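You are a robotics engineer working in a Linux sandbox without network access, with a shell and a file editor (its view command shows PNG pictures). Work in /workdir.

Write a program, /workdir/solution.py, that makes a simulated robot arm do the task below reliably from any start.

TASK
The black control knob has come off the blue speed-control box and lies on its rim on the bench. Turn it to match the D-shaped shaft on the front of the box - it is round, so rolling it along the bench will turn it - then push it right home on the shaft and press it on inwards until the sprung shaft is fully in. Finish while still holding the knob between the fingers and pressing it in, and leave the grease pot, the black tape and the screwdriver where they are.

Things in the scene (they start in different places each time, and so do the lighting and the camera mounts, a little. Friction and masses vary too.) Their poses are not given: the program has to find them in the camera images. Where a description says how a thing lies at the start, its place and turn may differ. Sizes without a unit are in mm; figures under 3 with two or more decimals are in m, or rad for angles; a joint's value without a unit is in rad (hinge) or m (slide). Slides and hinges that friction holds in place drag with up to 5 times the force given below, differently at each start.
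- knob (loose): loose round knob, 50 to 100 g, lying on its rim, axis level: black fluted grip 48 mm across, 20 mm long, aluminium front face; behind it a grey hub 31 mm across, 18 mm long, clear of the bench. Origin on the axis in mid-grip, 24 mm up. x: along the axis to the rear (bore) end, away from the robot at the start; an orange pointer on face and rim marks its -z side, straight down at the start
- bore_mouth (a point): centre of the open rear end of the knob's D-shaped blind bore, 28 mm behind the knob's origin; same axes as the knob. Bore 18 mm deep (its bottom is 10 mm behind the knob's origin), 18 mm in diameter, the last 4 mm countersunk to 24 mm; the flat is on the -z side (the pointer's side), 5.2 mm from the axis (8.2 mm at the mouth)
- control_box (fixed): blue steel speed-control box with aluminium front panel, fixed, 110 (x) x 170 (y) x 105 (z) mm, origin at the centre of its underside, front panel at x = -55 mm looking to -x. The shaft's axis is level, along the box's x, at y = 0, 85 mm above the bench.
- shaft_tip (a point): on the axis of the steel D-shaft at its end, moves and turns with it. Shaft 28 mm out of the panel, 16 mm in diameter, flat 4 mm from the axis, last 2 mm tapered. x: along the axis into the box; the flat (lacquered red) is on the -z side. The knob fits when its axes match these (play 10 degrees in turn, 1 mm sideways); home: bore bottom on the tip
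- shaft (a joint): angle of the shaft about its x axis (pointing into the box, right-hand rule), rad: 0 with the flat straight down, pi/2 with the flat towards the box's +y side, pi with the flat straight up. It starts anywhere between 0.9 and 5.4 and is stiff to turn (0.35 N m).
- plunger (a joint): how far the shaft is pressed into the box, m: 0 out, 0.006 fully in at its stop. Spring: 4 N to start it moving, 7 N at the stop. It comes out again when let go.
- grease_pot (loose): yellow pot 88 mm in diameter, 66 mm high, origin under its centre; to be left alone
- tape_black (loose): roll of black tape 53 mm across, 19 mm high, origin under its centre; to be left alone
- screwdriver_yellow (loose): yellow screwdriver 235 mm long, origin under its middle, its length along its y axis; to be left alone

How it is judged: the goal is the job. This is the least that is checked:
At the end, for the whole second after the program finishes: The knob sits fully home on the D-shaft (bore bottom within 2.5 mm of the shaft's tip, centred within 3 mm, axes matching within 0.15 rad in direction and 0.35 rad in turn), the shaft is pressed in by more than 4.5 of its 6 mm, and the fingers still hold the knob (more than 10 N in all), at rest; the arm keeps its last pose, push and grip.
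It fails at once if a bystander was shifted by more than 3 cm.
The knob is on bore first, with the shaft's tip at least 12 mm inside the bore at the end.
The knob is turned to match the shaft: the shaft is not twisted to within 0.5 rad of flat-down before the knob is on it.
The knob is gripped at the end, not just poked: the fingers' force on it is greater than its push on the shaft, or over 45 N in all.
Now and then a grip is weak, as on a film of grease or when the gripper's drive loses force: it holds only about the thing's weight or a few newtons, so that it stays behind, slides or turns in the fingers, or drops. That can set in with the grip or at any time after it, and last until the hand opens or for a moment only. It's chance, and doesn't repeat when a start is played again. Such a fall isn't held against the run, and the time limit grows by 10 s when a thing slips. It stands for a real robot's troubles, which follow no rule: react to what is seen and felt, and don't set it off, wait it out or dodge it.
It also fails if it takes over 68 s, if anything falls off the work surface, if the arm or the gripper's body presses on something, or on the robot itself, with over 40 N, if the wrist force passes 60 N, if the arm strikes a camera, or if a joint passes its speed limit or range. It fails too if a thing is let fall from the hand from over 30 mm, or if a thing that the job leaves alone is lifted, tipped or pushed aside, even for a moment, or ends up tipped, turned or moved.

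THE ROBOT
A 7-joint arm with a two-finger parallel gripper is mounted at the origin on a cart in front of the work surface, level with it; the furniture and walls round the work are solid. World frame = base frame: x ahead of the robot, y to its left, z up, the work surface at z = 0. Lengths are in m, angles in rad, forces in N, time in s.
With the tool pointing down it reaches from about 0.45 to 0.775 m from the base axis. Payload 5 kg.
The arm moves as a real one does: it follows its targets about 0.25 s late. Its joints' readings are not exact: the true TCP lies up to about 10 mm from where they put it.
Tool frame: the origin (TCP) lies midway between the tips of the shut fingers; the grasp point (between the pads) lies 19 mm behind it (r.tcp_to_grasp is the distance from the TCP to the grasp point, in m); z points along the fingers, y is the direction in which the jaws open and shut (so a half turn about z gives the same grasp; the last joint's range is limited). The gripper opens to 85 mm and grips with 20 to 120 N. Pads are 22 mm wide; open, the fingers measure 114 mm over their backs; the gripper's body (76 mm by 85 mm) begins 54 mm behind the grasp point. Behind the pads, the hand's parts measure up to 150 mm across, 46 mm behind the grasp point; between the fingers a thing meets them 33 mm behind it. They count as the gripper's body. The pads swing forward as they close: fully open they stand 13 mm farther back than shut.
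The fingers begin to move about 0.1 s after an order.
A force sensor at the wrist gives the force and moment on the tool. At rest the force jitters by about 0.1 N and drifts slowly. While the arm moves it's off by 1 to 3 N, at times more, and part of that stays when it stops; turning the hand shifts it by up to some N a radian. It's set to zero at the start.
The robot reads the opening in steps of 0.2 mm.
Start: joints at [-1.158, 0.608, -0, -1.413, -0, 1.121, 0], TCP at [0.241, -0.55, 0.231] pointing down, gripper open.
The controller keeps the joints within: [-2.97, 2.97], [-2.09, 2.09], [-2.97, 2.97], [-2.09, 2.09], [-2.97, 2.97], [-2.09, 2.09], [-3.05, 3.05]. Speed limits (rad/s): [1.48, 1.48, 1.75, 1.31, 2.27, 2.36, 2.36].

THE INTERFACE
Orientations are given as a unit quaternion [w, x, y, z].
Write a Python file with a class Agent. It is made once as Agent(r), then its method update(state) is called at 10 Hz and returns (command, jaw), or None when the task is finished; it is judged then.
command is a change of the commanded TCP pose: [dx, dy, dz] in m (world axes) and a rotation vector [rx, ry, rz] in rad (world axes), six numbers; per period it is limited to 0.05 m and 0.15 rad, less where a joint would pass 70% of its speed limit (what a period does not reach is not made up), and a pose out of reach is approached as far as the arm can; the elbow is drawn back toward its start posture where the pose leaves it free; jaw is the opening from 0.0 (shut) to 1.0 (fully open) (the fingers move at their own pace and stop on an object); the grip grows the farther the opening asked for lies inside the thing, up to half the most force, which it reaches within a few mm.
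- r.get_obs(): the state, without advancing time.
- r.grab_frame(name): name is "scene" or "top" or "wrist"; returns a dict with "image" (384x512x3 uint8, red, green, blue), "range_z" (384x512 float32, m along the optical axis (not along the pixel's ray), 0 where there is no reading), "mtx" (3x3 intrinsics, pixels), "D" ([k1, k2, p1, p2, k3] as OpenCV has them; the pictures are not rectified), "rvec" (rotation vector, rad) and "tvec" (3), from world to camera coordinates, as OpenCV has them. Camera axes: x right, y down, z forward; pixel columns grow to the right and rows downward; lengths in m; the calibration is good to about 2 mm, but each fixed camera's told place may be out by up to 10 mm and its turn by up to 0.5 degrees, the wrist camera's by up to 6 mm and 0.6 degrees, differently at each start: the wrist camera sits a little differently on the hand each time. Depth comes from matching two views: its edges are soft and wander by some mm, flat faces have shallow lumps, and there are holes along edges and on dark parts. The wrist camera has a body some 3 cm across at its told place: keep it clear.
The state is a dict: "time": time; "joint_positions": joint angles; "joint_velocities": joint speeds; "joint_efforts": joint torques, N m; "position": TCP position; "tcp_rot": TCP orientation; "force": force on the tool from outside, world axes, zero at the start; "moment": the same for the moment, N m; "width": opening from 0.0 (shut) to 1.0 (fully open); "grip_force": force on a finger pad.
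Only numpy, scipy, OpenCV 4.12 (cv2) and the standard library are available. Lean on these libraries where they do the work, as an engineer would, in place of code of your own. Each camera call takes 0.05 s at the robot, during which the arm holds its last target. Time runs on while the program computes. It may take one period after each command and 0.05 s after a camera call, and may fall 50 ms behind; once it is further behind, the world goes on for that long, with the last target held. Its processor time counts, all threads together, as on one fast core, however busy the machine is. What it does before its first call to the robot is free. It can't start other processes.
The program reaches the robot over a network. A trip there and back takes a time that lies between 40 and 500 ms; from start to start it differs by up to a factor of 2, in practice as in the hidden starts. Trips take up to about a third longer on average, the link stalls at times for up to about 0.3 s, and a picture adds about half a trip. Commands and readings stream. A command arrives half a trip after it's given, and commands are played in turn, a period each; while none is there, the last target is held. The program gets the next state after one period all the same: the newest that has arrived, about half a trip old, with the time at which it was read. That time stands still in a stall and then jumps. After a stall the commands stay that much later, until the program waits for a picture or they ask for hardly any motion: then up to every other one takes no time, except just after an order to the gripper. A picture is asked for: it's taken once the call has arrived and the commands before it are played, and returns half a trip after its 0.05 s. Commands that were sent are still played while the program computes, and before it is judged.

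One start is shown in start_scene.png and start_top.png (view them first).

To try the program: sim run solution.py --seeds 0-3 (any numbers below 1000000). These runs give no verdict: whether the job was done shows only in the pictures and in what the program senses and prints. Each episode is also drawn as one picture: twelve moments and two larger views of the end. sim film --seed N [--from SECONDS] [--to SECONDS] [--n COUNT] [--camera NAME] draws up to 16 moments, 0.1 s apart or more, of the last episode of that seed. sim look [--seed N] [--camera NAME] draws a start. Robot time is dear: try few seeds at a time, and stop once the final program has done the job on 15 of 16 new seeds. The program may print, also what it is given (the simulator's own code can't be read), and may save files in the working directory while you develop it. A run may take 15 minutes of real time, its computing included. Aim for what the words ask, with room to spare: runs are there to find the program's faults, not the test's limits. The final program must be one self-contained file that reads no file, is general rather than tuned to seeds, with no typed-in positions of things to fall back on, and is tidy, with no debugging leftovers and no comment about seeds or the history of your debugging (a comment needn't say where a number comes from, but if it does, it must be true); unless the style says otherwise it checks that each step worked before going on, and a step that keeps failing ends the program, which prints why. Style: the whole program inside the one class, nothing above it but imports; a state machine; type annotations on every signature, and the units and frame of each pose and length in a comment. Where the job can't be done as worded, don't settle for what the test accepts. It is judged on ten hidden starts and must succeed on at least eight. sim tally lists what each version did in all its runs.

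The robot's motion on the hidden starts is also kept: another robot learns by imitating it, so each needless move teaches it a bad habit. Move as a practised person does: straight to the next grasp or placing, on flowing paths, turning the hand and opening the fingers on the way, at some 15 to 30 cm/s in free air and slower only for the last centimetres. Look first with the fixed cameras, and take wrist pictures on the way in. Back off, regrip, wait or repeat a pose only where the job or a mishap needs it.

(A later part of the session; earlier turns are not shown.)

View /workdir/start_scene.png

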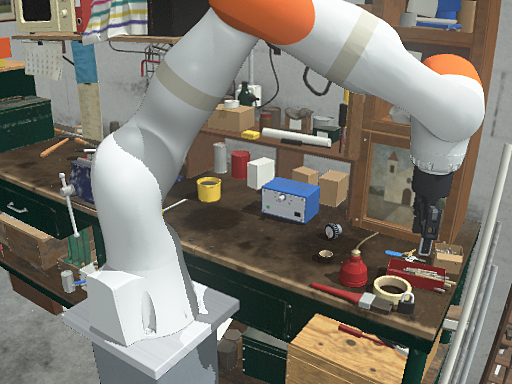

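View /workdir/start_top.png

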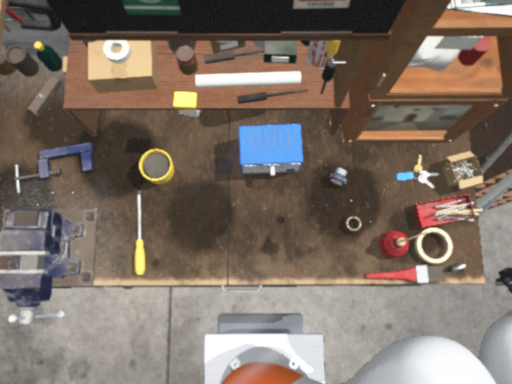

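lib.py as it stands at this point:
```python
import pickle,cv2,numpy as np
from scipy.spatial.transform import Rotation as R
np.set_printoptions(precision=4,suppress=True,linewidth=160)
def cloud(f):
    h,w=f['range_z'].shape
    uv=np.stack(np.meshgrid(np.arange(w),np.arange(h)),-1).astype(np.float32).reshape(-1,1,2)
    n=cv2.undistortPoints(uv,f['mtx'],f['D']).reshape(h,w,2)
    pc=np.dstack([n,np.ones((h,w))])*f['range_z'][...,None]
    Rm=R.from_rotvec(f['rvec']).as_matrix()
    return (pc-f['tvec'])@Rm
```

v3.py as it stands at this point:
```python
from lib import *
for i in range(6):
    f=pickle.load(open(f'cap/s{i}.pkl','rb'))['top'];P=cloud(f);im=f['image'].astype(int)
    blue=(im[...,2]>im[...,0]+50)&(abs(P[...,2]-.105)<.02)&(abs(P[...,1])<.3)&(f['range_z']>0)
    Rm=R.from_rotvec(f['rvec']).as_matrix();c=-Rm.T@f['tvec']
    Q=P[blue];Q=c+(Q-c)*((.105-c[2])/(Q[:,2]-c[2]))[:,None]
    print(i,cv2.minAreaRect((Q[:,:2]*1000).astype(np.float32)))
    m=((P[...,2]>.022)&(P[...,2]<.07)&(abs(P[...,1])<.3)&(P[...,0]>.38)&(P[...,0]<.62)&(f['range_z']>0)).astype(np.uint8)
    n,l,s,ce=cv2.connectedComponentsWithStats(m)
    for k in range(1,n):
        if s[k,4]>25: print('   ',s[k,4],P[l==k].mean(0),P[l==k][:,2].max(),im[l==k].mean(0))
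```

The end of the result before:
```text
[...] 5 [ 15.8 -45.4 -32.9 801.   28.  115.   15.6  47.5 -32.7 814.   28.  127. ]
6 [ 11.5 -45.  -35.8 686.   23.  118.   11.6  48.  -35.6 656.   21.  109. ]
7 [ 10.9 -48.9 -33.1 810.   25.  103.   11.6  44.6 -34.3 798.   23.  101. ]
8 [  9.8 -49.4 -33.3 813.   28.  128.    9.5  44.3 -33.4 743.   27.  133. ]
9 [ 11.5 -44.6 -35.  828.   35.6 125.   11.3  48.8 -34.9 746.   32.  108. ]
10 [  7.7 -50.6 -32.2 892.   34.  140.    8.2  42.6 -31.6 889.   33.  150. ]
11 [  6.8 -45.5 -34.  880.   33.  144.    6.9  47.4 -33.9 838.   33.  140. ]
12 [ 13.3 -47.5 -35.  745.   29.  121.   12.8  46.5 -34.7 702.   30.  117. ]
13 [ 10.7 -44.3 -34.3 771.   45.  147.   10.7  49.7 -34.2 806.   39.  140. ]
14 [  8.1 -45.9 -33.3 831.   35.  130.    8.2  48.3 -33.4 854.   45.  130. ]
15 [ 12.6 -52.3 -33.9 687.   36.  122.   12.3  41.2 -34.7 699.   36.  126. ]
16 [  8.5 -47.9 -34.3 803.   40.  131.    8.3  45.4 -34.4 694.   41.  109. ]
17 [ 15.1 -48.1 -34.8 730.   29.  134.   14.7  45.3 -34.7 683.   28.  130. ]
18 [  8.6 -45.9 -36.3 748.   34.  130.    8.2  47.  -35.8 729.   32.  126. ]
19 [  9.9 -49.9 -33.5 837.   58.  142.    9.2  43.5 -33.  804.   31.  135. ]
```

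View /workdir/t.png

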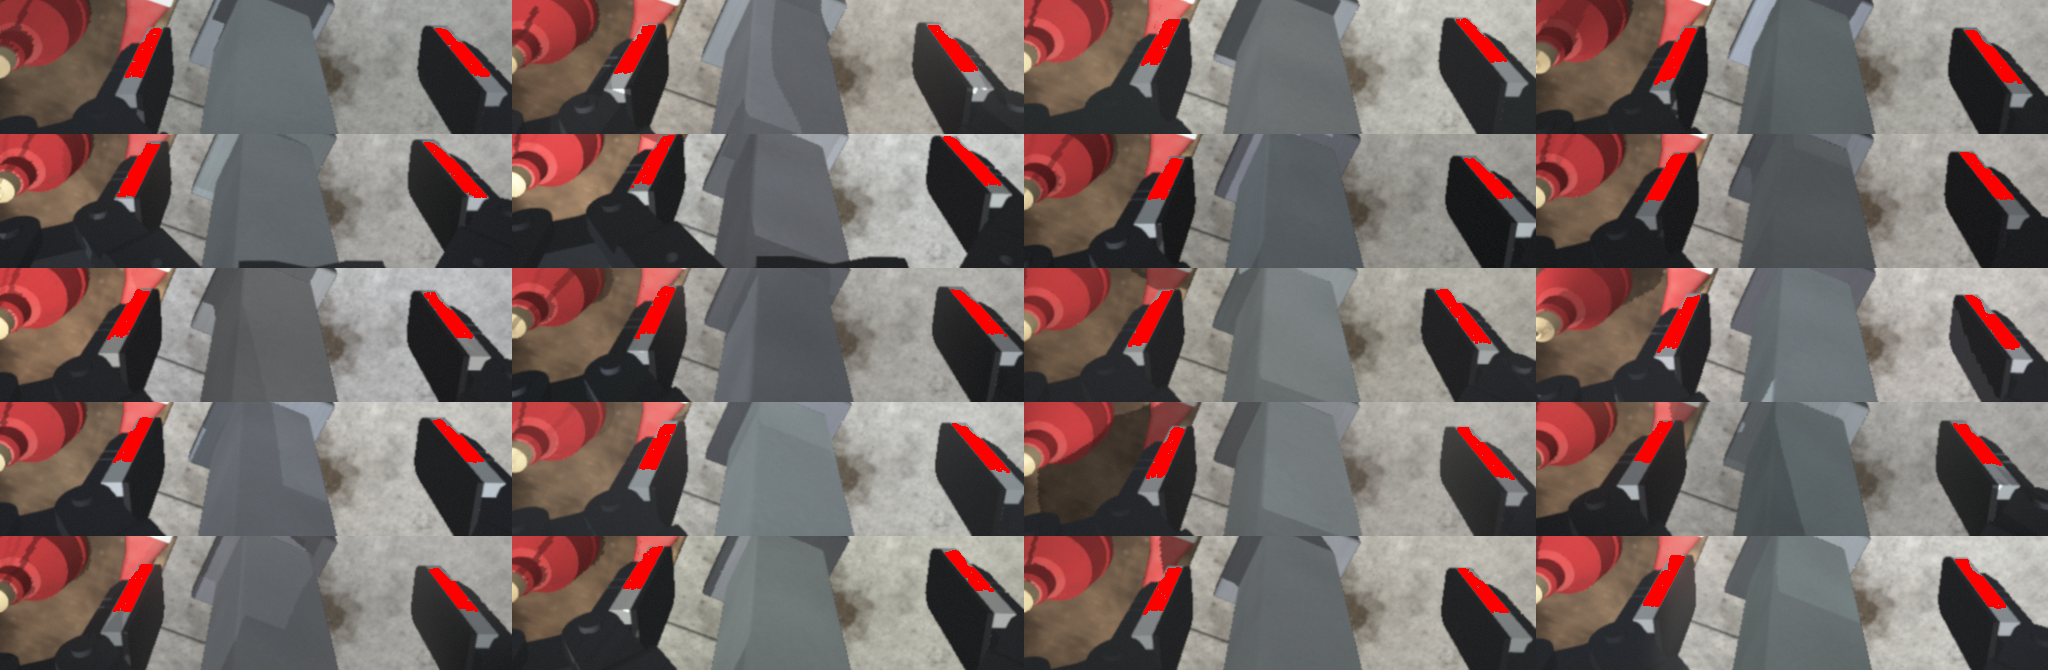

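```bash
cd /workdir; cat > solution.py <<'E'
from __future__ import annotations

from types import SimpleNamespace
from typing import Any, Callable, Generator

import cv2
import numpy as np
from scipy.ndimage import gaussian_filter1d, uniform_filter1d
from scipy.optimize import least_squares
from scipy.spatial.transform import Rotation


class Agent:
    """Rolls the knob to the shaft's angle between loose fingers, then grips it and presses it home.

    Lengths are in m, angles in rad, forces in N. A pose is a 4x4 matrix, in the world frame unless
    said otherwise. Knob and shaft frames: x along the axis towards the box, flat side at -z; their
    "turn" is the angle about x from flat-down. Each state is a generator that yields once per control
    period and returns the name of the next state.
    """

    PERIOD = 0.1  # s

    # Knob, m, knob frame.
    GRIP_RADIUS, GRIP_HALF = 0.024, 0.010
    HUB_RADIUS, MOUTH, BORE_DEPTH = 0.0155, 0.028, 0.018
    FLUTES, FLUTE_RADIUS, FLUTE_HALF_LENGTH, FLUTE_HALF_WIDTH = 24, 0.0241, 0.0075, 0.0011

    # Box and shaft, m, box frame and shaft frame.
    BOX_HALF, BOX_HEIGHT = (0.055, 0.085), 0.105
    SHAFT_HEIGHT, SHAFT_LENGTH, SHAFT_RADIUS, SHAFT_FLAT = 0.085, 0.028, 0.008, 0.004
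    STRIPE_HALF, PLUNGE = 0.0045, 0.006
    TURNS = np.radians(np.arange(0.0, 360.0, 0.5))  # rad, the shaft turns that are scored

    # Hand and arm, m.
    FULL_OPENING, CLEAR_OPENING, CAGE_OPENING, GRIP_OPENING = 0.085, 0.064, 0.053, 0.038
    KNOB_BEHIND_TCP = 0.016  # knob axis behind the TCP along the fingers
    PAD_SIDE = (0.0105, 0.0, -0.036)  # tool frame: midpoint of the open pads' light side faces
    WRIST_BEHIND_TCP, SHOULDER_HEIGHT, WRIST_NEAREST = 0.2993, 0.36, 0.42
    # Parts of the hand round a caged knob, knob frame: (x from, x to, half width, lowest world z).
    HAND_PARTS = ((-0.014, 0.030, 0.047, 0.0), (-0.020, 0.020, 0.062, 0.035),
                  (-0.022, 0.022, 0.075, 0.060), (-0.040, 0.040, 0.045, 0.072))
    LEAN, MAX_ROLL = np.radians(10.0), np.radians(28.0)  # rad: hand back from, and round, the axis

    HOVER_HEIGHT = 0.11  # m, world z of the TCP for the look at the knob
    STAND_OFF = 0.016  # m, bore mouth to shaft tip for the look at both
    FAST, NEAR, ROLLING, TURN_RATE = 0.27, 0.14, 0.08, 1.0  # m/s, m/s, m/s, rad/s
    PRESS_FORCE, FIRM_GRIP = 16.0, 25.0  # N: along the shaft; on one pad
    STIFFNESS = 8000.0  # N/m, assumed for the hand against the shaft's stop
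    MAX_VISITS = 5  # of any one state

    def __init__(self, r: Any) -> None:
        self.r = r
        self.states: dict[str, Callable[[], Generator[None, None, str]]] = {
            "survey": self._survey, "view_shaft": self._view_shaft, "view_knob": self._view_knob,
            "roll": self._roll, "grip": self._grip, "carry": self._carry, "align": self._align,
            "insert": self._insert, "check": self._check, "withdraw": self._withdraw,
            "regrip": self._regrip, "set_down": self._set_down, "search": self._search}
        self.visits = dict.fromkeys(self.states, 0)
        self.machine = self._run()
        self.obs: dict[str, Any] = {}
        self.target: np.ndarray | None = None  # commanded TCP pose
        self.opening = self.FULL_OPENING  # m, commanded
        self.rays: dict[str, np.ndarray] = {}  # per camera: pixel rays at unit depth, camera frame
        self.mount = np.eye(4)  # told pose of the wrist camera, tool frame
        self.mount_error = np.zeros(3)  # m, tool frame: told minus true place of that camera
        self.bench = 0.0  # m, world z of the bench as the wrist camera sees it
        self.obstacles = np.zeros((0, 3))  # m, world points on everything but the knob
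        self.shaft = np.eye(4)  # pose of the shaft's tip, not pressed in, at turn 0
        self.turn_cost = np.where((self.TURNS > 0.88) & (self.TURNS < 5.42), 0.0, 50.0)
        self.turn_bias = 0.0  # rad, added to the shaft's turn after a jam
        self.knob = np.eye(4)  # pose of the knob where it was last seen or put
        self.turn_known = True  # the pointer starts straight down
        self.held = np.eye(4)  # pose of the knob, tool frame
        self.force_zero = np.zeros(3)  # N, world axes: the reading out of contact
        self.jams = 0
        self.trouble = "no progress"

    # ------------------------------------------------------------------ state machine

    def update(self, state: dict[str, Any]) -> tuple[np.ndarray, float] | None:
        self.obs = state
        if self.target is None:
            self.target = self._tcp()
        try:
            step = next(self.machine)
        except StopIteration:
            return None
        return (np.zeros(6) if step is None else step), self.opening / self.FULL_OPENING

    def _run(self) -> Generator[Any, None, None]:
        name = "survey"
        while name in self.states:
            self.visits[name] += 1
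            if self.visits[name] > self.MAX_VISITS:
                self.trouble = f"'{name}' keeps failing ({self.trouble})"
                break
            name = yield from self.states[name]()
        print("Done: the knob is home and pressed in." if name == "done" else f"Stopped: {self.trouble}.")

    def _mishap(self, why: str, next_state: str) -> str:
        self.trouble = why
        print(f"{self.obs['time']:.1f} s: {why} -> {next_state}")
        return next_state

    def _survey(self) -> Generator[Any, None, str]:
        """Find the box, the knob and the clutter from above; calibrate the wrist camera on the pads."""
        top = self._picture("top")
        shaft = self._find_box(top)
        if shaft is None:
            yield
            return self._mishap("the box is not in the top picture", "survey")
        self.shaft = shaft
        knob = self._spot_knob(top)
        if knob is None:
            yield
            return self._mishap("the knob is not in the top picture", "survey")
        self.knob = knob
        self.obstacles = self._find_obstacles(top)
        self._calibrate_wrist()
        return "view_shaft"

    def _view_shaft(self) -> Generator[Any, None, str]:
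        """Look at the shaft from above and from the side the hand comes from, to read its turn."""
        side = np.radians(48.0)
        eye = np.array([0.020, -0.225 * np.sin(side), 0.225 * np.cos(side)])  # m, shaft frame
        hand = self.shaft @ self._pose(eye, 0.0, 0.0, np.radians(30.0)) @ self._pose((0, 0, 0), 0.0, -self.LEAN, np.pi)
        hand[:3, 3] -= hand[:3, :3] @ self.mount[:3, 3]
        yield from self._move([(hand, self.FAST)], settle=2)
        before = self.shaft[:3, 3].copy()
        if not self._measure_shaft(self._picture("wrist"), 0.025):
            return self._mishap("the shaft is not in the wrist picture", "view_shaft")
        shift = (self.shaft[:3, 3] - before) * (1, 1, 0)  # m, world: top camera's error
        self.knob[:3, 3] += shift
        self.obstacles += shift
        return "view_knob"

    def _view_knob(self) -> Generator[Any, None, str]:
        """Stop above the knob and measure it."""
        hover = self._grasp_pose(self.knob)
        hover[2, 3] = self.HOVER_HEIGHT
        yield from self._move([(self._within_reach(hover), self.FAST)], settle=2)
        if not self._measure_lying_knob(self._picture("wrist")):
            return self._mishap("the knob is not under the hand", "search")
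        return "roll"

    def _roll(self) -> Generator[Any, None, str]:
        """Straddle the knob and walk it along the bench until its turn matches the shaft's."""
        _, tilt, turn = self._angles(self.knob)
        angle = self._choose_roll(self.knob) if abs(tilt) < 0.15 else None
        start = self._grasp_pose(self.knob)
        self.opening = self.CLEAR_OPENING
        path = [(start, self.NEAR)]
        if self.target[2, 3] > start[2, 3] + 0.06:
            path.insert(0, (self._shifted(start, (0, 0, 0.055)), self.FAST))
        if angle is None:
            yield from self._move(path)
            return "grip"
        self.knob = self._rolled(self.knob, angle)
        end = self._shifted(start, self.knob[:3, 3] - self._rolled(self.knob, -angle)[:3, 3])
        for _ in (moving := self._move(path + [(end, self.ROLLING)], settle=1)):
            if self.target[2, 3] < start[2, 3] + 0.008:
                self.opening = self.CAGE_OPENING
            yield _
            if self.obs["force"][2] > 15.0:
                moving.close()
                return self._mishap("the hand came down on something", "search")
        if self.turn_known:
            return "grip"
        yield from self._hold(2)
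        return "roll" if self._measure_lying_knob(self._picture("wrist")) else self._mishap("the knob got away", "search")

    def _grip(self) -> Generator[Any, None, str]:
        """Close on the knob."""
        self.held = np.linalg.inv(self.target) @ self.knob
        yield from self._close()
        if not self._holding():
            return self._mishap("the fingers closed on nothing", "search")
        if not self._firm():
            yield from self._open()
            return self._mishap("the grip is weak", "grip")
        error = abs(self._wrap(self._shaft_turn() - self._angles(self.knob)[2]))
        ready = self.turn_known and error < 0.3 and abs(self._angles(self.knob)[1]) < 0.15
        return "carry" if ready else "set_down"

    def _carry(self) -> Generator[Any, None, str]:
        """Lift the knob and bring it in front of the shaft."""
        goal = self._hand_at_depth(-self.STAND_OFF)
        back = min(0.0, (goal[:3, 3] - self.target[:3, 3]) @ self.shaft[:3, 0])
        lifted = self._shifted(self.target, back * self.shaft[:3, 0] + (0, 0, 0.025))
        yield from self._move([(lifted, self.NEAR), (goal, 0.2)], settle=3, carrying=True)
        return "align" if self._holding() else self._mishap("the knob slipped out on the way", "search")

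    def _align(self) -> Generator[Any, None, str]:
        """Measure the held knob and the shaft in one picture, and line them up."""
        for _ in range(3):
            view = self._picture("wrist")
            if not self._holding() or not self._measure_held_knob(view):
                return self._mishap("the knob is not in the hand", "set_down" if self._holding() else "search")
            if not self._measure_shaft(view, 0.008):
                return self._mishap("the shaft is not in the wrist picture", "align")
            goal = self._hand_at_depth(-self.STAND_OFF)
            if not (self.turn_known and self._firm() and self._can_insert(goal)):
                return self._mishap("the knob sits badly in the fingers", "set_down")
            if np.linalg.norm(self._step(self.target, goal)[3:]) < np.radians(9.0):
                break
            yield from self._move([(goal, self.NEAR)], settle=3)
        self.force_zero = self.obs["force"].copy()
        return "insert"

    def _insert(self) -> Generator[Any, None, str]:
        """Push along the shaft until its stop is felt, yielding to side forces."""
        axis = self.shaft[:3, 0]
        full = self.BORE_DEPTH + self.PLUNGE  # m, bore mouth past the free tip when all is home
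        depth = max(self._depth(self.target), -0.003)
        yield from self._move([(self._hand_at_depth(depth), 0.04)])
        aside = np.zeros(3)  # m, world: shift across the axis
        free, pressed = depth, 0  # m, deepest place reached without force; periods at the stop
        for _ in range(70):
            now = self._depth(self._tcp())
            if now < -0.002:
                self.force_zero += 0.5 * (self.obs["force"] - self.force_zero)
            force = self.obs["force"] - self.force_zero
            push = -force @ axis
            side = force + push * axis
            if push < 2.5:
                free = max(free, now)
            pressed = pressed + 1 if push > self.PRESS_FORCE - 4.0 else 0
            if pressed >= 2 or now > full + 0.003 or not self._firm():
                break
            # The sprung shaft gives way for its whole stroke after any first touch.
            wanted = max(min(free + self.PLUNGE, full) - 0.0005, now + (self.PRESS_FORCE - push) / self.STIFFNESS)
            depth = min(wanted, depth + 0.002)
            if np.linalg.norm(side) > 2.5:
                off = self._tcp()[:3, 3] - self._hand_at_depth(now)[:3, 3]
                aside = np.clip(off + 0.5 * side / self.STIFFNESS, -0.005, 0.005)
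            yield self._command(self._shifted(self._hand_at_depth(depth), aside))
        return "check"

    def _check(self) -> Generator[Any, None, str]:
        """Confirm by sight and touch that the knob is home, pressed in and held."""
        expected = self.held.copy()
        view = self._picture("wrist")
        seen = self._measure_held_knob(view)
        yield
        depth = self._depth(view.tool)
        push = (self.force_zero - self.obs["force"]) @ self.shaft[:3, 0]
        slid = np.linalg.norm(self.held[:3, 3] - expected[:3, 3])
        if not seen:
            return self._mishap("the knob is not seen at the shaft", "withdraw")
        if depth > self.BORE_DEPTH + self.PLUNGE - 0.0025 and push > 10.0 and self._firm() and slid < 0.007:
            return "done"
        if not self._firm() or slid > 0.002:
            return self._mishap("the knob slid in the fingers", "regrip" if depth > 0.012 else "withdraw")
        if push <= 10.0:
            return self._mishap("the stop was not felt", "insert")
        self.jams += 1
        self.turn_bias = np.radians((13.0, -13.0, 0.0)[(self.jams - 1) % 3])
        return self._mishap(f"the knob jammed {1000 * depth:.0f} mm on", "withdraw")

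    def _withdraw(self) -> Generator[Any, None, str]:
        """Back straight off the shaft for another try."""
        back = -self.STAND_OFF - self._depth(self.target)
        yield from self._move([(self._shifted(self.target, back * self.shaft[:3, 0]), 0.05)], settle=3)
        self.turn_cost *= 0.2  # a jam may have twisted the shaft
        if self.jams == 3:
            self.jams, self.turn_known = 0, False
            return self._mishap("the knob's turn is in doubt", "set_down")
        return "align"

    def _regrip(self) -> Generator[Any, None, str]:
        """Take a fresh hold of the knob while it hangs on the shaft."""
        axis = self.shaft[:3, 0]
        sprung = max(0.0, self._depth(self.target) - self.BORE_DEPTH)
        yield from self._move([(self._shifted(self.target, -sprung * axis), 0.03)])
        knob = self.target @ self.held
        yield from self._open()
        behind = (knob[:3, 3] - (self.target @ (0, 0, -self.KNOB_BEHIND_TCP, 1))[:3]) @ self.target[:3, :3]
        yield from self._move([(self._shifted(self.target, self.target[:3, :3] @ (behind * (1, 0, 1))), 0.04)], settle=2)
        self.held = np.linalg.inv(self.target) @ knob
        yield from self._close()
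        if not self._holding() or not self._measure_held_knob(self._picture("wrist")):
            return self._mishap("the knob came off the shaft", "search")
        return "insert"

    def _set_down(self) -> Generator[Any, None, str]:
        """Put the knob down on its rim where there is room to roll it."""
        goal = self._choose_spot()
        if goal is None:
            return self._mishap("there is no room to roll the knob", "failed")
        path = [(self._shifted(goal, (0, 0, 0.02)), self.NEAR), (self._shifted(goal, (0, 0, 0.001)), 0.04)]
        if self.target[2, 3] < goal[2, 3] + 0.015:
            path.insert(0, (self._shifted(self.target, (0, 0, 0.02)), self.NEAR))
        yield from self._move(path, settle=2, carrying=True)
        if not self._holding():
            return self._mishap("the knob slipped out on the way", "search")
        self.knob = self.target @ self.held
        yield from self._open()
        return "roll" if self._measure_lying_knob(self._picture("wrist")) else self._mishap("the knob got away", "search")

    def _search(self) -> Generator[Any, None, str]:
        """Rise with the hand open and look for a lost knob; failing that, make way for the top camera."""
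        self.opening = self.FULL_OPENING
        self.turn_known = False
        above = self._pose((*self.target[:2, 3], 0.19), self._angles(self.shaft)[0], 0.0, np.pi)
        yield from self._move([(self._within_reach(above), self.NEAR)], settle=3)
        knob = self._spot_knob(self._picture("wrist"))
        if knob is None:
            aside = self._pose((0, 0, 0), -0.9 - np.arctan2(above[1, 3], above[0, 3]), 0.0, 0.0)
            yield from self._move([(self._shifted(aside @ self.target, (0, 0, 0.04)), self.FAST)], settle=2)
            knob = self._spot_knob(self._picture("top"))
        if knob is None:
            return self._mishap("the knob is nowhere to be seen", "failed")
        self.knob = knob
        return "view_knob"

    # ------------------------------------------------------------------ motion

    def _command(self, pose: np.ndarray) -> np.ndarray:
        """Make `pose` the commanded TCP pose and return the change."""
        step = self._step(self.target, pose)
        self.target = pose
        return step

    def _move(self, path: list[tuple[np.ndarray, float]], settle: int = 0,
              carrying: bool = False) -> Generator[Any, None, None]:
        """Flow through (TCP pose, speed in m/s) waypoints; when carrying, stop if the knob is lost."""
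        start = self.target
        knots, times = [np.zeros(6)], [0.0]
        for pose, speed in path:
            knots.append(self._step(start, pose))
            leg = knots[-1] - knots[-2]
            times.append(times[-1] + max(np.linalg.norm(leg[:3]) / speed, np.linalg.norm(leg[3:]) / self.TURN_RATE, 1e-3))
        blend = 5 if times[-1] > 0.8 else 3  # periods over which speed changes are spread
        clock = self.PERIOD * np.arange(1 - blend // 2, np.ceil(times[-1] / self.PERIOD) + blend // 2 + 1)
        track = np.column_stack([np.interp(clock, times, column) for column in np.array(knots).T])
        for offset in uniform_filter1d(track, blend, axis=0, mode="nearest"):
            pose = self._shifted(start, offset[:3])
            pose[:3, :3] = Rotation.from_rotvec(offset[3:]).as_matrix() @ start[:3, :3]
            yield self._command(pose)
            if carrying and not self._holding():
                return
        yield from self._hold(settle)

    def _hold(self, periods: int) -> Generator[Any, None, None]:
        for _ in range(periods):
            yield

    def _close(self) -> Generator[Any, None, None]:
        """Grip, rising by as much as the pads swing forward."""
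        self.opening = self.GRIP_OPENING
        yield self._command(self._shifted(self.target, -0.0007 * self.target[:3, 2]))
        for _ in range(13):
            if self._firm() or not self._holding():
                break
            yield

    def _open(self) -> Generator[Any, None, None]:
        self.opening = self.CLEAR_OPENING
        for _ in range(15):
            yield
            if self.obs["width"] * self.FULL_OPENING > self.CLEAR_OPENING - 0.004:
                break

    def _holding(self) -> bool:
        return self.obs["width"] * self.FULL_OPENING > self.GRIP_OPENING + 0.003

    def _firm(self) -> bool:
        return self._holding() and self.obs["grip_force"] > self.FIRM_GRIP

    def _tcp(self) -> np.ndarray:
        pose = self._shifted(np.eye(4), self.obs["position"])
        pose[:3, :3] = Rotation.from_quat(np.roll(self.obs["tcp_rot"], -1)).as_matrix()
        return pose

    # ------------------------------------------------------------------ planning

    def _shaft_turn(self) -> float:
        """Mean turn of the shaft given all pictures so far."""
        weights = np.exp(-0.5 * (self.turn_cost - self.turn_cost.min()))
        near = np.abs(self.TURNS - self.TURNS[np.argmax(weights)]) < 0.9
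        return float(np.average(self.TURNS, weights=weights * near))

    def _hand_at_depth(self, depth: float) -> np.ndarray:
        """TCP pose that has the held knob match the shaft, its mouth `depth` (m) past the free tip."""
        knob = self.shaft @ self._pose((depth - self.MOUTH, 0, 0), 0.0, 0.0, self._shaft_turn() + self.turn_bias)
        return knob @ np.linalg.inv(self.held)

    def _depth(self, hand: np.ndarray) -> float:
        """How far (m) the held knob's mouth is past the free tip with the TCP at `hand`."""
        return float(self._local(self.shaft, (hand @ self.held @ (self.MOUTH, 0, 0, 1))[:3])[0])

    def _can_insert(self, hand: np.ndarray) -> bool:
        """Whether this TCP pose is in reach and clear of the box, and the pads are well on the knob."""
        up = -self.shaft[:3, :3].T @ hand[:3, 2]  # shaft frame: from the knob to the wrist
        slid = self.held[:3, 3] - (0, 0, -self.KNOB_BEHIND_TCP)
        return bool(abs(np.arctan2(up[1], up[2])) < self.MAX_ROLL and up[0] < 0.1 and abs(slid[0]) < 0.008
                    and slid[2] < 0.008 and self._wrist_room(hand) > -0.007)

    def _wrist_room(self, hand: np.ndarray) -> float:
        """How far (m) the wrist is outside the sphere round the shoulder that the elbow cannot fold into."""
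        wrist = hand[:3, 3] - self.WRIST_BEHIND_TCP * hand[:3, 2]
        return float(np.linalg.norm(wrist - (0, 0, self.SHOULDER_HEIGHT)) - self.WRIST_NEAREST)

    def _within_reach(self, hand: np.ndarray) -> np.ndarray:
        outward = hand[:3, 3] * (1, 1, 0) / np.linalg.norm(hand[:2, 3])
        return self._shifted(hand, max(0.0, -self._wrist_room(hand)) * outward)

    def _grasp_pose(self, knob: np.ndarray) -> np.ndarray:
        """TCP pose astride a lying knob, leaning back from its axis as far as the arm has room."""
        yaw, tilt, _ = self._angles(knob)
        ahead = self.shaft @ self._pose((-self.MOUTH - self.STAND_OFF, 0, 0), 0.0, 0.0, 0.0)
        for lean in np.linspace(self.LEAN, 0.0, 6):
            grasp = self._pose((0, 0, 0), 0.0, -lean + 0.5 * tilt * (abs(tilt) > 0.15), np.pi) @ self._pose((0, 0, self.KNOB_BEHIND_TCP), 0.0, 0.0, 0.0)
            hand = self._pose(knob[:3, 3], yaw, 0.0, 0.0) @ grasp
            if min(self._wrist_room(hand) - 0.006, self._wrist_room(ahead @ grasp)) > 0.0:
                break
        return hand

    def _rolled(self, knob: np.ndarray, angle: float) -> np.ndarray:
        """Pose of a lying knob after it has rolled by `angle` about its own x."""
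        travel = angle * self.GRIP_RADIUS * np.cross(knob[:3, 0], (0, 0, 1))
        return self._shifted(knob @ self._pose((0, 0, 0), 0.0, 0.0, angle), travel)

    def _lane_clearance(self, knob: np.ndarray, angle: float) -> float:
        """Least room (m) between the hand and the clutter while it rolls the knob by `angle`."""
        hand = self._grasp_pose(knob)
        travel = self._rolled(knob, angle)[:3, 3] - knob[:3, 3]
        if min(self._wrist_room(self._shifted(hand, share * travel)) for share in (0.5, 1.0)) < -0.006:
            return -1.0
        middle = self._pose(knob[:3, 3] + travel / 2, self._angles(knob)[0], 0.0, 0.0)
        x, y, _ = self._local(middle, self.obstacles).T
        lean = hand[:3, 2] @ middle[:3, 0]
        room = 1.0
        for back, front, half_width, lowest in self.HAND_PARTS:
            along = x + lean * max(0.0, lowest - self.GRIP_RADIUS)
            gaps = np.hypot(np.maximum(np.maximum(back - along, along - front), 0.0),
                            np.maximum(np.abs(y) - half_width - np.linalg.norm(travel) / 2, 0.0))
            room = np.min(gaps, initial=room, where=self.obstacles[:, 2] > lowest)
        return float(room)

    def _choose_roll(self, knob: np.ndarray) -> float | None:
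        """The shortest roll with a free lane that matches the shaft, or that may show a hidden pointer."""
        angle = self._wrap(self._shaft_turn() - self._angles(knob)[2])
        options = (angle, angle - np.copysign(2 * np.pi, angle)) if self.turn_known else (2.2, -2.2)
        return next((a for a in options if abs(a) < 4.2 and self._lane_clearance(knob, a) > 0.008), None)

    def _choose_spot(self) -> np.ndarray | None:
        """The nearest TCP pose that lays the held knob level in front of the box with a free lane."""
        turn = self._angles(self._pose((0, 0, 0), 0.0, 0.0, np.pi) @ self.held)[2]  # with the hand upright
        spots = [self.shaft @ self._pose((x, y, 0), 0.0, 0.0, turn)  # m, shaft frame
                 for x in np.arange(-0.05, -0.13, -0.015) for y in np.arange(-0.12, 0.13, 0.03)]
        for spot in sorted(spots, key=lambda s: np.linalg.norm(s[:2, 3] - self.target[:2, 3])):
            spot[2, 3] = self.bench + self.GRIP_RADIUS
            hand = spot @ np.linalg.inv(self.held)
            if self._wrist_room(hand) > 0.0 and self._choose_roll(spot) is not None:
                return hand
        return None

    # ------------------------------------------------------------------ pictures

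    def _picture(self, camera: str) -> SimpleNamespace:
        """Take a picture: colours, world points per pixel (m) and the poses of camera and tool."""
        frame = self.r.grab_frame(camera)
        self.obs = self.r.get_obs()
        depth = frame["range_z"]
        if camera not in self.rays:
            pixels = np.indices(depth.shape, np.float32)[::-1].reshape(2, -1).T[:, None]
            rays = cv2.undistortPoints(np.ascontiguousarray(pixels), frame["mtx"], frame["D"])
            self.rays[camera] = np.dstack([rays.reshape(*depth.shape, 2), np.ones_like(depth)])
        to_camera = self._shifted(np.eye(4), frame["tvec"])
        to_camera[:3, :3] = Rotation.from_rotvec(frame["rvec"]).as_matrix()
        eye = np.linalg.inv(to_camera)
        tool = eye @ np.linalg.inv(self.mount)
        if camera == "wrist":
            eye = self._shifted(eye, -tool[:3, :3] @ self.mount_error)
        rgb = frame["image"].astype(np.float32)
        red, green, blue = cv2.split(rgb)
        redness = red - 2 * green + blue
        spread = cv2.morphologyEx(cv2.medianBlur(depth, 3), cv2.MORPH_GRADIENT, np.ones((3, 3), np.uint8))
        return SimpleNamespace(
            rgb=rgb, redness=redness, warmth=red - blue, grey=2 * np.minimum(red, blue) - np.maximum(red, blue),
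            points=cv2.transform(self.rays[camera] * depth[..., None], eye[:3]), valid=depth > 0,
            smooth=(depth > 0) & (spread < 0.02 * depth), eye=eye, tool=tool, mtx=frame["mtx"], dist=frame["D"])

    def _project(self, view: SimpleNamespace, points: np.ndarray) -> np.ndarray:
        """Pixels (column, row) of world points."""
        local = self._local(view.eye, points.reshape(-1, 3))
        pixels, _ = cv2.projectPoints(local, np.zeros(3), np.zeros(3), view.mtx, view.dist)
        return pixels.reshape(*points.shape[:-1], 2)

    @staticmethod
    def _sample(image: np.ndarray, pixels: np.ndarray) -> np.ndarray:
        return cv2.remap(image, pixels.astype(np.float32), None, cv2.INTER_LINEAR, borderMode=cv2.BORDER_REPLICATE)

    def _calibrate_wrist(self) -> None:
        """Take the told mount of the wrist camera, and its error from where the open pads appear."""
        view = self._picture("wrist")
        self.mount = np.linalg.inv(self._tcp()) @ view.eye
        points, light = self._local(self._tcp(), view.points[view.valid]), view.rgb.min(axis=2)[view.valid]
        pads = []  # m, tool frame
        for side in (-1, 1):
            finger = (points[:, 2] < 0.0) & (points[:, 2] > -0.06) & (np.abs(side * points[:, 1] - 0.046) < 0.016)
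            if finger.sum() < 500:
                return
            pads.append(np.median(points[finger & (light > np.percentile(light[finger], (20, 95)).mean())], axis=0))
        self.mount_error = np.clip(np.mean(pads, axis=0) - self.PAD_SIDE, -0.007, 0.007)

    def _find_box(self, top: SimpleNamespace) -> np.ndarray | None:
        """Pose of the shaft's tip at turn 0, from the box's blue lid."""
        blue = (top.warmth < -35) & (top.warmth < -0.3 * top.rgb[..., 2])
        blue = cv2.morphologyEx(blue.astype(np.uint8), cv2.MORPH_CLOSE, np.ones((3, 3), np.uint8))
        for outline in sorted(cv2.findContours(blue, cv2.RETR_EXTERNAL, cv2.CHAIN_APPROX_NONE)[0], key=cv2.contourArea)[:-6:-1]:
            lid = cv2.drawContours(np.zeros_like(blue), [outline], 0, 1, cv2.FILLED).astype(bool) & top.valid
            if lid.sum() < 500:
                break
            points, eye = top.points[lid], top.eye[:3, 3]
            height = np.median(points[:, 2])
            flat = (eye + (points - eye) * ((height - eye[2]) / (points[:, 2:] - eye[2])))[:, :2]
            centre, size, degrees = cv2.minAreaRect(flat.astype(np.float32))
            if abs(height - self.BOX_HEIGHT) < 0.025 and np.allclose(sorted(size), 2 * np.array(self.BOX_HALF), atol=0.025):
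                yaw = (np.radians(degrees + 90 * (size[0] > size[1])) + np.pi / 2) % np.pi - np.pi / 2
                box = self._pose((*centre, 0.0), yaw, 0.0, 0.0)
                return box @ self._pose((-self.BOX_HALF[0] - self.SHAFT_LENGTH, 0, self.SHAFT_HEIGHT), 0.0, 0.0, 0.0)
        return None

    def _on_box(self, points: np.ndarray, margin: float) -> np.ndarray:
        """Which world points lie over the box, grown by `margin` (m)."""
        local = self._local(self.shaft, points) - (self.SHAFT_LENGTH + self.BOX_HALF[0], 0, 0)
        return np.all(np.abs(local[..., :2]) < np.add(self.BOX_HALF, margin), axis=-1)

    def _spot_knob(self, view: SimpleNamespace) -> np.ndarray | None:
        """Rough pose of the knob: the most knob-sized patch of grey or black things 12 to 58 mm high."""
        cell, size = 0.003, 280  # m, and cells: a map of the bench ahead of the robot
        corner = np.array([0.30, -cell * size / 2])  # m, world x, y
        neutral = view.valid & (np.abs(view.warmth) < 6 + 0.12 * view.rgb[..., 0])
        points, light = view.points[neutral], view.grey[neutral]
        keep = (points[:, 2] > 0.012) & (points[:, 2] < 0.058) & ~self._on_box(points, 0.008)
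        keep &= np.hypot(points[:, 0], points[:, 1]) < 0.72
        points, light = points[keep], light[keep]
        filled = np.histogram2d(*(points[:, :2] - corner).T, bins=size, range=[(0, cell * size)] * 2)[0] > 0
        filled = cv2.morphologyEx(filled.astype(np.float32), cv2.MORPH_CLOSE, np.ones((2, 2), np.uint8))
        score = 2 * cv2.blur(filled, (13, 13)) - 2 * cv2.blur(filled, (29, 29))
        if score.max() < 0.6:
            return None
        centre = corner + cell * (np.array(np.unravel_index(np.argmax(score), score.shape)) + 0.5)
        near = np.linalg.norm(points[:, :2] - centre, axis=1) < 0.032
        points, light = points[near, :2], light[near]
        middle = points.mean(axis=0)
        glow = np.exp(-np.sum((points[:, None] - points[::max(1, len(points) // 300)]) ** 2, axis=2) / 0.008 ** 2)
        hub = points[::max(1, len(points) // 300)][np.argmax((light - np.median(light)) @ glow)] - middle
        yaw = np.arctan2(hub[1], hub[0])
        return self._pose((*middle, self.GRIP_RADIUS), yaw, 0.0, 0.0) @ self._pose((-0.005, 0, 0), 0.0, 0.0, 0.0)

    def _find_obstacles(self, top: SimpleNamespace) -> np.ndarray:
        """World points on the box and on all else that is raised, sunken or not bench-coloured."""
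        height = cv2.medianBlur(np.where(top.valid, top.points[..., 2], 0).astype(np.float32), 5)
        near = top.valid & (np.linalg.norm(top.points[..., :2] - self.shaft[:2, 3], axis=2) < 0.5)
        height -= np.median(height[near & (np.abs(height) < 0.025)])
        light = top.rgb[..., 0] > 1.6 * np.median(top.rgb[..., 0][near])
        light = cv2.morphologyEx(light.astype(np.uint8), cv2.MORPH_OPEN, np.ones((2, 2), np.uint8)) > 0
        points = np.dstack([top.points[..., :2], np.maximum(height, 0.01)])[near & ((np.abs(height) > 0.014) | light) & (height < 0.3)]
        tip = np.linalg.norm(points[:, :2] - (self.shaft @ (0.014, 0, 0, 1))[:2], axis=1) < 0.025
        knob = np.linalg.norm(points[:, :2] - (self.knob @ (0.005, 0, 0, 1))[:2], axis=1) < 0.045
        points = points[~(knob | tip | self._on_box(points, 0.015))]
        span = np.linspace(0.0, 1.0, 30)[:, None]
        x, y, z = self.SHAFT_LENGTH, self.BOX_HALF[1], self.BOX_HEIGHT - self.SHAFT_HEIGHT
        edges = (((x, -y, z), (x, y, z)), ((x, y, z), (x + 0.11, y, z)), ((x, -y, z), (x + 0.11, -y, z)),
                 ((0, 0, 0.008), (x, 0, 0.008)))  # m, shaft frame
        box = np.vstack([np.array(a) * (1 - span) + np.array(b) * span for a, b in edges])
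        return np.vstack([points, self._world(self.shaft, box)])

    # ------------------------------------------------------------------ measuring the knob

    def _measure_lying_knob(self, view: SimpleNamespace) -> bool:
        """Update the pose of the knob on the bench, and the bench's height."""
        points = view.points[view.smooth][::5]
        floor = points[(np.abs(points[:, 2]) < 0.018) & (np.linalg.norm(points[:, :2] - self.knob[:2, 3], axis=1) < 0.08)]
        if len(floor) < 200:
            return False
        self.bench = float(np.median(floor[:, 2]))
        points = self._knob_points(view, self.knob)
        points = points[points[:, 2] > self.bench + 0.008]
        if len(points) < 60:
            return False
        yaw, _, turn = self._angles(self.knob)
        middle = (*np.median(points[:, :2], axis=0), self.bench + self.GRIP_RADIUS)
        guesses = [self._pose(middle, yaw + swing, 0.0, turn) @ self._pose((-0.005, 0, 0), 0.0, 0.0, 0.0)
                   for swing in (0.0, 1.0, -1.0, np.pi, 2.1, -2.1)]
        for guess in guesses:
            knob = self._fit_knob(view, guess, points)
            if knob is not None:
                self.knob = knob
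                return True
        return False

    def _measure_held_knob(self, view: SimpleNamespace) -> bool:
        """Update the pose of the knob in the hand."""
        guess = view.tool @ self.held
        knob = self._fit_knob(view, guess, self._knob_points(view, guess))
        if knob is not None:
            self.held = np.linalg.inv(view.tool) @ knob
        return knob is not None

    def _knob_points(self, view: SimpleNamespace, guess: np.ndarray) -> np.ndarray:
        """World points near the guessed knob that are not on the fingers, the box or the shaft."""
        points = view.points[::2, ::2][view.smooth[::2, ::2]]
        points = points[np.linalg.norm(points - (guess @ (0.005, 0, 0, 1))[:3], axis=1) < 0.045]
        tool, shaft = self._local(view.tool, points), self._local(self.shaft, points)
        fingers = (tool[:, 2] < 0.003) & (np.abs(tool[:, 1]) > self.obs["width"] * self.FULL_OPENING / 2 - 0.003)
        on_shaft = (shaft[:, 0] > -0.003) & (np.hypot(shaft[:, 1], shaft[:, 2]) < 0.012)
        points = points[~(fingers | on_shaft | self._on_box(points, 0.003))]
        return points[::max(1, len(points) // 250)]

    def _knob_distance(self, local: np.ndarray) -> np.ndarray:
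        """Signed distance (m) of knob-frame points from the knob's surface."""
        x, radius = local[:, 0], np.hypot(local[:, 1], local[:, 2])
        grip = np.maximum(radius - self.GRIP_RADIUS, np.abs(x) - self.GRIP_HALF)
        hub = np.maximum(radius - self.HUB_RADIUS, np.abs(x - self.MOUTH / 2) - self.MOUTH / 2)
        bore = np.maximum(radius - np.clip(0.75 * x - 0.009, 0.009, 0.012), self.GRIP_HALF - x)
        return np.maximum(np.minimum(grip, hub), -bore)

    def _fit_knob(self, view: SimpleNamespace, guess: np.ndarray, points: np.ndarray) -> np.ndarray | None:
        """Pose of the knob from its depth points, refined on the edges of its hub and flutes."""
        if len(points) < 60:
            return None
        knob = self._refine(guess, lambda pose: self._knob_distance(self._local(pose, points)) / 0.0015, (1, 2))
        if np.mean(np.abs(self._knob_distance(self._local(knob, points))) < 0.002) < 0.65:
            return None
        knob = self._read_turn(view, knob)
        for reach in (4.0, 2.5):  # pixels
            model, outward = self._knob_edges(self._local(knob, view.eye[:3, 3]))
            pixels = self._project(view, self._world(knob, model))
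            normals = self._project(view, self._world(knob, model + 0.0002 * outward)) - pixels
            normals /= np.linalg.norm(normals, axis=1, keepdims=True)
            steps = np.arange(-reach, reach + 0.1, 0.25)
            fall = -gaussian_filter1d(self._sample(view.grey, pixels[:, None] + steps[:, None] * normals[:, None]), 2.0, order=1)
            found = (fall.max(axis=1) > 3.0) & (np.abs(steps[fall.argmax(axis=1)]) < reach)
            if found.mean() < 0.5:
                return None
            edges = (pixels + steps[fall.argmax(axis=1), None] * normals)[found]

            def misfit(pose: np.ndarray) -> np.ndarray:
                gaps = np.sum((self._project(view, self._world(pose, model[found])) - edges) * normals[found], axis=1)
                return np.r_[(gaps - np.clip(gaps, -1.5, 1.5).mean()) / 0.4, self._knob_distance(self._local(pose, points)) / 0.0015]

            knob = self._refine(knob, misfit, (0, 1, 2))
        return knob if np.median(np.abs(misfit(knob)[:len(edges)])) < 1.5 else None

    def _refine(self, pose: np.ndarray, misfit: Callable[[np.ndarray], np.ndarray], axes: tuple[int, ...]) -> np.ndarray:
        """Robust least squares on a pose's place and on its turn about the given axes of its own."""
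        def nudged(change: np.ndarray) -> np.ndarray:
            step, rotation = self._shifted(np.eye(4), 0.001 * change[:3]), np.zeros(3)
            rotation[list(axes)] = 0.05 * change[3:]
            step[:3, :3] = cv2.Rodrigues(rotation)[0]
            return pose @ step

        fit = least_squares(lambda change: misfit(nudged(change)), np.zeros(3 + len(axes)), loss="cauchy",
                            max_nfev=20, ftol=1e-3)
        return nudged(fit.x)

    def _knob_edges(self, eye: np.ndarray) -> tuple[np.ndarray, np.ndarray]:
        """Light-to-dark edges seen from `eye`: points (m) and directions to the dark side, knob frame."""
        def ring(x: float, radius: float, angles: np.ndarray) -> np.ndarray:
            return np.column_stack([np.full(len(angles), x), radius * np.sin(angles), -radius * np.cos(angles)])

        facing, ahead = np.arctan2(eye[1], -eye[2]), np.array([1.0, 0.0, 0.0])
        flutes = (np.arange(self.FLUTES) + 0.5) * 2 * np.pi / self.FLUTES
        flutes = flutes[(np.cos(flutes - facing) > 0.65) & (np.cos(flutes) < 0.98)]
        arc = facing + np.linspace(-1.2, 1.2, 13)
        flanks = facing + np.arccos(self.HUB_RADIUS / np.hypot(eye[1], eye[2])) * np.array([-1.0, 1.0])
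        parts = [(ring(self.GRIP_HALF, self.HUB_RADIUS, arc), -ahead)] if eye[0] > 0.02 else []
        parts.append((ring(self.MOUTH, self.HUB_RADIUS, arc + np.pi * (eye[0] > self.MOUTH)), ahead))
        parts += [(ring(x, self.HUB_RADIUS, flanks), ring(0.0, 1.0, flanks)) for x in np.linspace(0.013, 0.026, 6)]
        for side in (-1, 1):
            parts.append((ring(side * self.FLUTE_HALF_LENGTH, self.FLUTE_RADIUS, flutes), side * ahead))
            border = flutes + side * self.FLUTE_HALF_WIDTH / self.FLUTE_RADIUS
            parts += [(ring(x, self.FLUTE_RADIUS, border), ring(0.0, side, flutes + np.pi / 2)) for x in (-0.005, 0.0, 0.005)]
        return np.vstack([p for p, _ in parts]), np.vstack([np.broadcast_to(d, p.shape) for p, d in parts])

    def _read_turn(self, view: SimpleNamespace, knob: np.ndarray) -> np.ndarray:
        """Turn the pose onto the orange pointer if that shows on the rim, and then onto the nearest flutes."""
        eye = self._local(knob, view.eye[:3, 3])
        facing = np.arctan2(eye[1], -eye[2])
        across = np.radians(np.arange(-74.0, 74.1, 0.5))
        angles, x = np.meshgrid(facing + across, np.linspace(-0.005, 0.005, 7))
        rim = np.dstack([x, self.FLUTE_RADIUS * np.sin(angles), -self.FLUTE_RADIUS * np.cos(angles)])
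        pixels = self._project(view, self._world(knob, rim))
        orange = np.median(self._sample(view.warmth, pixels), axis=0) > 95
        turn = 0.0
        if orange.sum() >= 6:
            turn, self.turn_known = facing + np.median(across[orange]), True
        elif abs(facing) < np.radians(55.0):
            self.turn_known = False
        grey = self._sample(view.grey, pixels).mean(axis=0)
        window = np.maximum(np.cos(1.6 * across), 0.0)
        wave = np.sum(window * (grey - np.average(grey, weights=window)) * np.exp(1j * self.FLUTES * (facing + across - turn)))
        return knob @ self._pose((0, 0, 0), 0.0, 0.0, turn + np.angle(-wave) / self.FLUTES)

    # ------------------------------------------------------------------ measuring the shaft

    def _measure_shaft(self, view: SimpleNamespace, doubt: float) -> bool:
        """Update the shaft's pose and turn; its tip is known to within `doubt` (m)."""
        steel = view.grey + 2 * np.maximum(view.redness, 0.0)
        local = self._local(self.shaft, view.points[view.smooth & (view.warmth > -30) & (steel > 90)])
        local = local[np.all(np.abs(local - (0.008, 0, 0)) < (doubt + 0.008, doubt + 0.008, 0.022), axis=1)]
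        if len(local) < 100:
            return False
        end = np.percentile(local[:, 0], 2)
        local = local[local[:, 0] < end + 0.018]
        eye = self._local(self.shaft, view.eye[:3, 3])
        tip = np.median(local, axis=0) - 0.005 * eye * (0, 1, 1) / np.hypot(eye[1], eye[2])
        shaft = self.shaft @ self._pose((end, tip[1], tip[2]), 0.0, 0.0, 0.0)
        earlier = self.turn_cost
        for _ in range(3):
            found = self._fit_shaft(view, steel, shaft, earlier)
            if found is None:
                return False
            shaft, cost = found
        self.shaft, self.turn_cost = shaft, cost - cost.min()
        return True

    def _fit_shaft(self, view: SimpleNamespace, steel: np.ndarray, shaft: np.ndarray,
                   earlier: np.ndarray) -> tuple[np.ndarray, np.ndarray] | None:
        """A better tip pose and the cost of each turn, from the shaft's outline and its red stripe."""
        eye = self._local(shaft, view.eye[:3, 3])
        facing = np.arctan2(eye[1], -eye[2])
        sight = shaft @ self._pose((0, 0, 0), 0.0, 0.0, facing)  # frame with the camera over -z
        distance = np.hypot(eye[1], eye[2])
        xs, ys = np.arange(-0.008, 0.0191, 0.0002), np.arange(-0.013, 0.01301, 0.00005)  # m, that frame
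        corners = np.array([(xs[0], ys[0], 0), (xs[0], ys[-1], 0), (xs[-1], ys[0], 0), (xs[-1], ys[-1], 0)])
        warp = cv2.getPerspectiveTransform(np.float32([(0, 0), (len(ys) - 1, 0), (0, len(xs) - 1), (len(ys) - 1, len(xs) - 1)]),
                                           self._project(view, self._world(sight, corners)).astype(np.float32))
        patch, red = (cv2.warpPerspective(image, warp, (len(ys), len(xs)), flags=cv2.INTER_LINEAR | cv2.WARP_INVERSE_MAP)
                      for image in (steel, view.redness))
        body = xs > 0.004
        slope = gaussian_filter1d(patch[body], 4.0, axis=1, order=1)
        sides = np.array([ys[np.argmax(slope * (ys < -0.002), axis=1)], ys[np.argmin(slope * (ys > 0.002), axis=1)]])
        left, right = np.median(sides, axis=1)
        if not 0.0105 < right - left < 0.0185:
            return None
        middle = sides.mean(axis=0) - (left + right) / 2
        straight = np.abs(middle) < 0.0006
        skew = np.polyfit(xs[body][straight], middle[straight], 1)[0] if straight.mean() > 0.6 else 0.0
        profile = np.median(red[body], axis=0) * ((ys > left) & (ys < right))
        stripe = ys[profile > max(0.5 * profile.max(), 30.0)]

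        def seen(y: np.ndarray, height: np.ndarray) -> np.ndarray:
            return y * distance / (distance - height)

        turns = (self.TURNS - facing)[:, None]
        around = turns + np.linspace(np.pi / 3, 5 * np.pi / 3, 49)
        outline = seen(self.SHAFT_RADIUS * np.sin(around), self.SHAFT_RADIUS * np.cos(around))
        half = self.STRIPE_HALF * np.array([-1.0, 1.0])
        band = seen(self.SHAFT_FLAT * np.sin(turns) + half * np.cos(turns), self.SHAFT_FLAT * np.cos(turns) - half * np.sin(turns))
        centres = (outline.max(axis=1) + outline.min(axis=1)) / 2
        cost = ((np.ptp(outline, axis=1) - (right - left)) / 0.0003) ** 2
        cost += ((np.maximum(band[:, 1] - band[:, 0], 0.0) - (np.ptp(stripe) if len(stripe) else 0.0)) / 0.0005) ** 2
        if len(stripe):
            cost += ((band.mean(axis=1) - centres - (stripe[0] + stripe[-1] - left - right) / 2) / 0.00015) ** 2
        cost = earlier + cost * 0.0003 ** 2 / max(0.0003, 0.0015 * distance) ** 2
        best = np.argmin(cost)
        across = (left + right) / 2 - centres[best]

        local = self._local(sight, view.points[view.smooth & (steel > 90)]) - (0, across, 0)
        local = local[(np.abs(local[:, 0] - 0.011) < 0.007) & (np.abs(local[:, 1] - centres[best]) < 0.003) & (np.abs(local[:, 2]) < 0.014)]
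        if len(local) < 20:
            return None
        surface = np.sqrt(np.maximum(self.SHAFT_RADIUS ** 2 - local[:, 1] ** 2, 0.0))  # m, towards the camera
        if np.cos(turns[best, 0]) > 0.05:
            surface = np.minimum(surface, (self.SHAFT_FLAT - local[:, 1] * np.sin(turns[best, 0])) / np.cos(turns[best, 0]))
        lengthwise = gaussian_filter1d(patch[:, np.abs(ys - (left + right) / 2) < 0.002].mean(axis=1), 1.5, order=1)
        end = xs[np.argmax(lengthwise * (xs < 0.006))] + abs(eye[0]) * np.median(surface) / distance
        better = sight @ self._pose((end, across, np.median(local[:, 2] + surface)), 0.0, 0.0, 0.0)
        self.debug = dict(w=right - left, stripe=np.ptp(stripe) if len(stripe) else 0, skew=skew, facing=facing, d=distance, own=self.TURNS[np.argmin(cost - earlier)], c=(cost - earlier).min(), patch=patch)
        return self._pose(better[:3, 3], self._angles(shaft)[0] + 0.3 * skew * np.cos(facing), 0.0, 0.0), cost

    # ------------------------------------------------------------------ poses

    @staticmethod
    def _pose(place: Any, yaw: float, tilt: float, turn: float) -> np.ndarray:
        """Pose at `place` (m), rotated about z, then its own y, then its own x."""
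        pose = np.eye(4)
        pose[:3, :3], pose[:3, 3] = Rotation.from_euler("ZYX", (yaw, tilt, turn)).as_matrix(), place
        return pose

    @staticmethod
    def _angles(pose: np.ndarray) -> np.ndarray:
        """Yaw, tilt and turn of a pose, as `_pose` takes them."""
        return Rotation.from_matrix(pose[:3, :3]).as_euler("ZYX")

    @staticmethod
    def _shifted(pose: np.ndarray, shift: Any) -> np.ndarray:
        moved = pose.copy()
        moved[:3, 3] += shift
        return moved

    @staticmethod
    def _step(start: np.ndarray, end: np.ndarray) -> np.ndarray:
        """Shift (m) and rotation vector from one pose to another, world axes."""
        return np.r_[end[:3, 3] - start[:3, 3], Rotation.from_matrix(end[:3, :3] @ start[:3, :3].T).as_rotvec()]

    @staticmethod
    def _local(pose: np.ndarray, points: np.ndarray) -> np.ndarray:
        return (points - pose[:3, 3]) @ pose[:3, :3]

    @staticmethod
    def _world(pose: np.ndarray, points: np.ndarray) -> np.ndarray:
        return points @ pose[:3, :3].T + pose[:3, 3]

    @staticmethod
    def _wrap(angle: float) -> float:
        return (angle + np.pi) % (2 * np.pi) - np.pi
E
cat > off1.py <<'E'
from lib import *
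import solution,time
class Rb:
    def grab_frame(s,n): return s.d[n]
    def get_obs(s): return s.d['st']
o=[];E=[]
for i in range(20):
    r=Rb();r.d=pickle.load(open(f'cap/s{i}.pkl','rb'));a=solution.Agent(r);a.obs=r.d['st']
    t=time.time()
    try: next(a._survey());print('FAIL')
    except StopIteration: pass
    t=time.time()-t;E.append(a.mount_error)
    print(i,'%.2f'%t,a.shaft[:3,3],np.degrees(a._angles(a.shaft)[0]).round(1),a.knob[:2,3],np.degrees(a._angles(a.knob)[0]).round(),a.mount_error*1000,len(a.obstacles),[round(a._lane_clearance(a.knob,x)*1000) for x in(-3.1,0,3.1)])
    v=a._picture('top');im=cv2.resize(r.d['top']['image'][...,::-1],None,fx=2,fy=2,interpolation=cv2.INTER_CUBIC)
    px=lambda p:tuple((a._project(v,np.array([p[:3]]))[0]*2+.5).astype(int))
    for p in (a._project(v,a.obstacles)*2).astype(int): cv2.circle(im,tuple(p),0,(255,0,255))
    cv2.line(im,px(a.knob[:,3]),px(a.knob@[.06,0,0,1]),(0,255,0));cv2.line(im,px(a.shaft[:,3]),px(a.shaft@[-.06,0,0,1]),(0,255,255))
    o.append(im[230:570,260:760])
print(np.mean(E,0)*1000,np.std(E,0)*1000)
cv2.imwrite('t.png',np.vstack([np.hstack(o[i:i+4]) for i in range(0,20,4)]))
E
python3 off1.py
```

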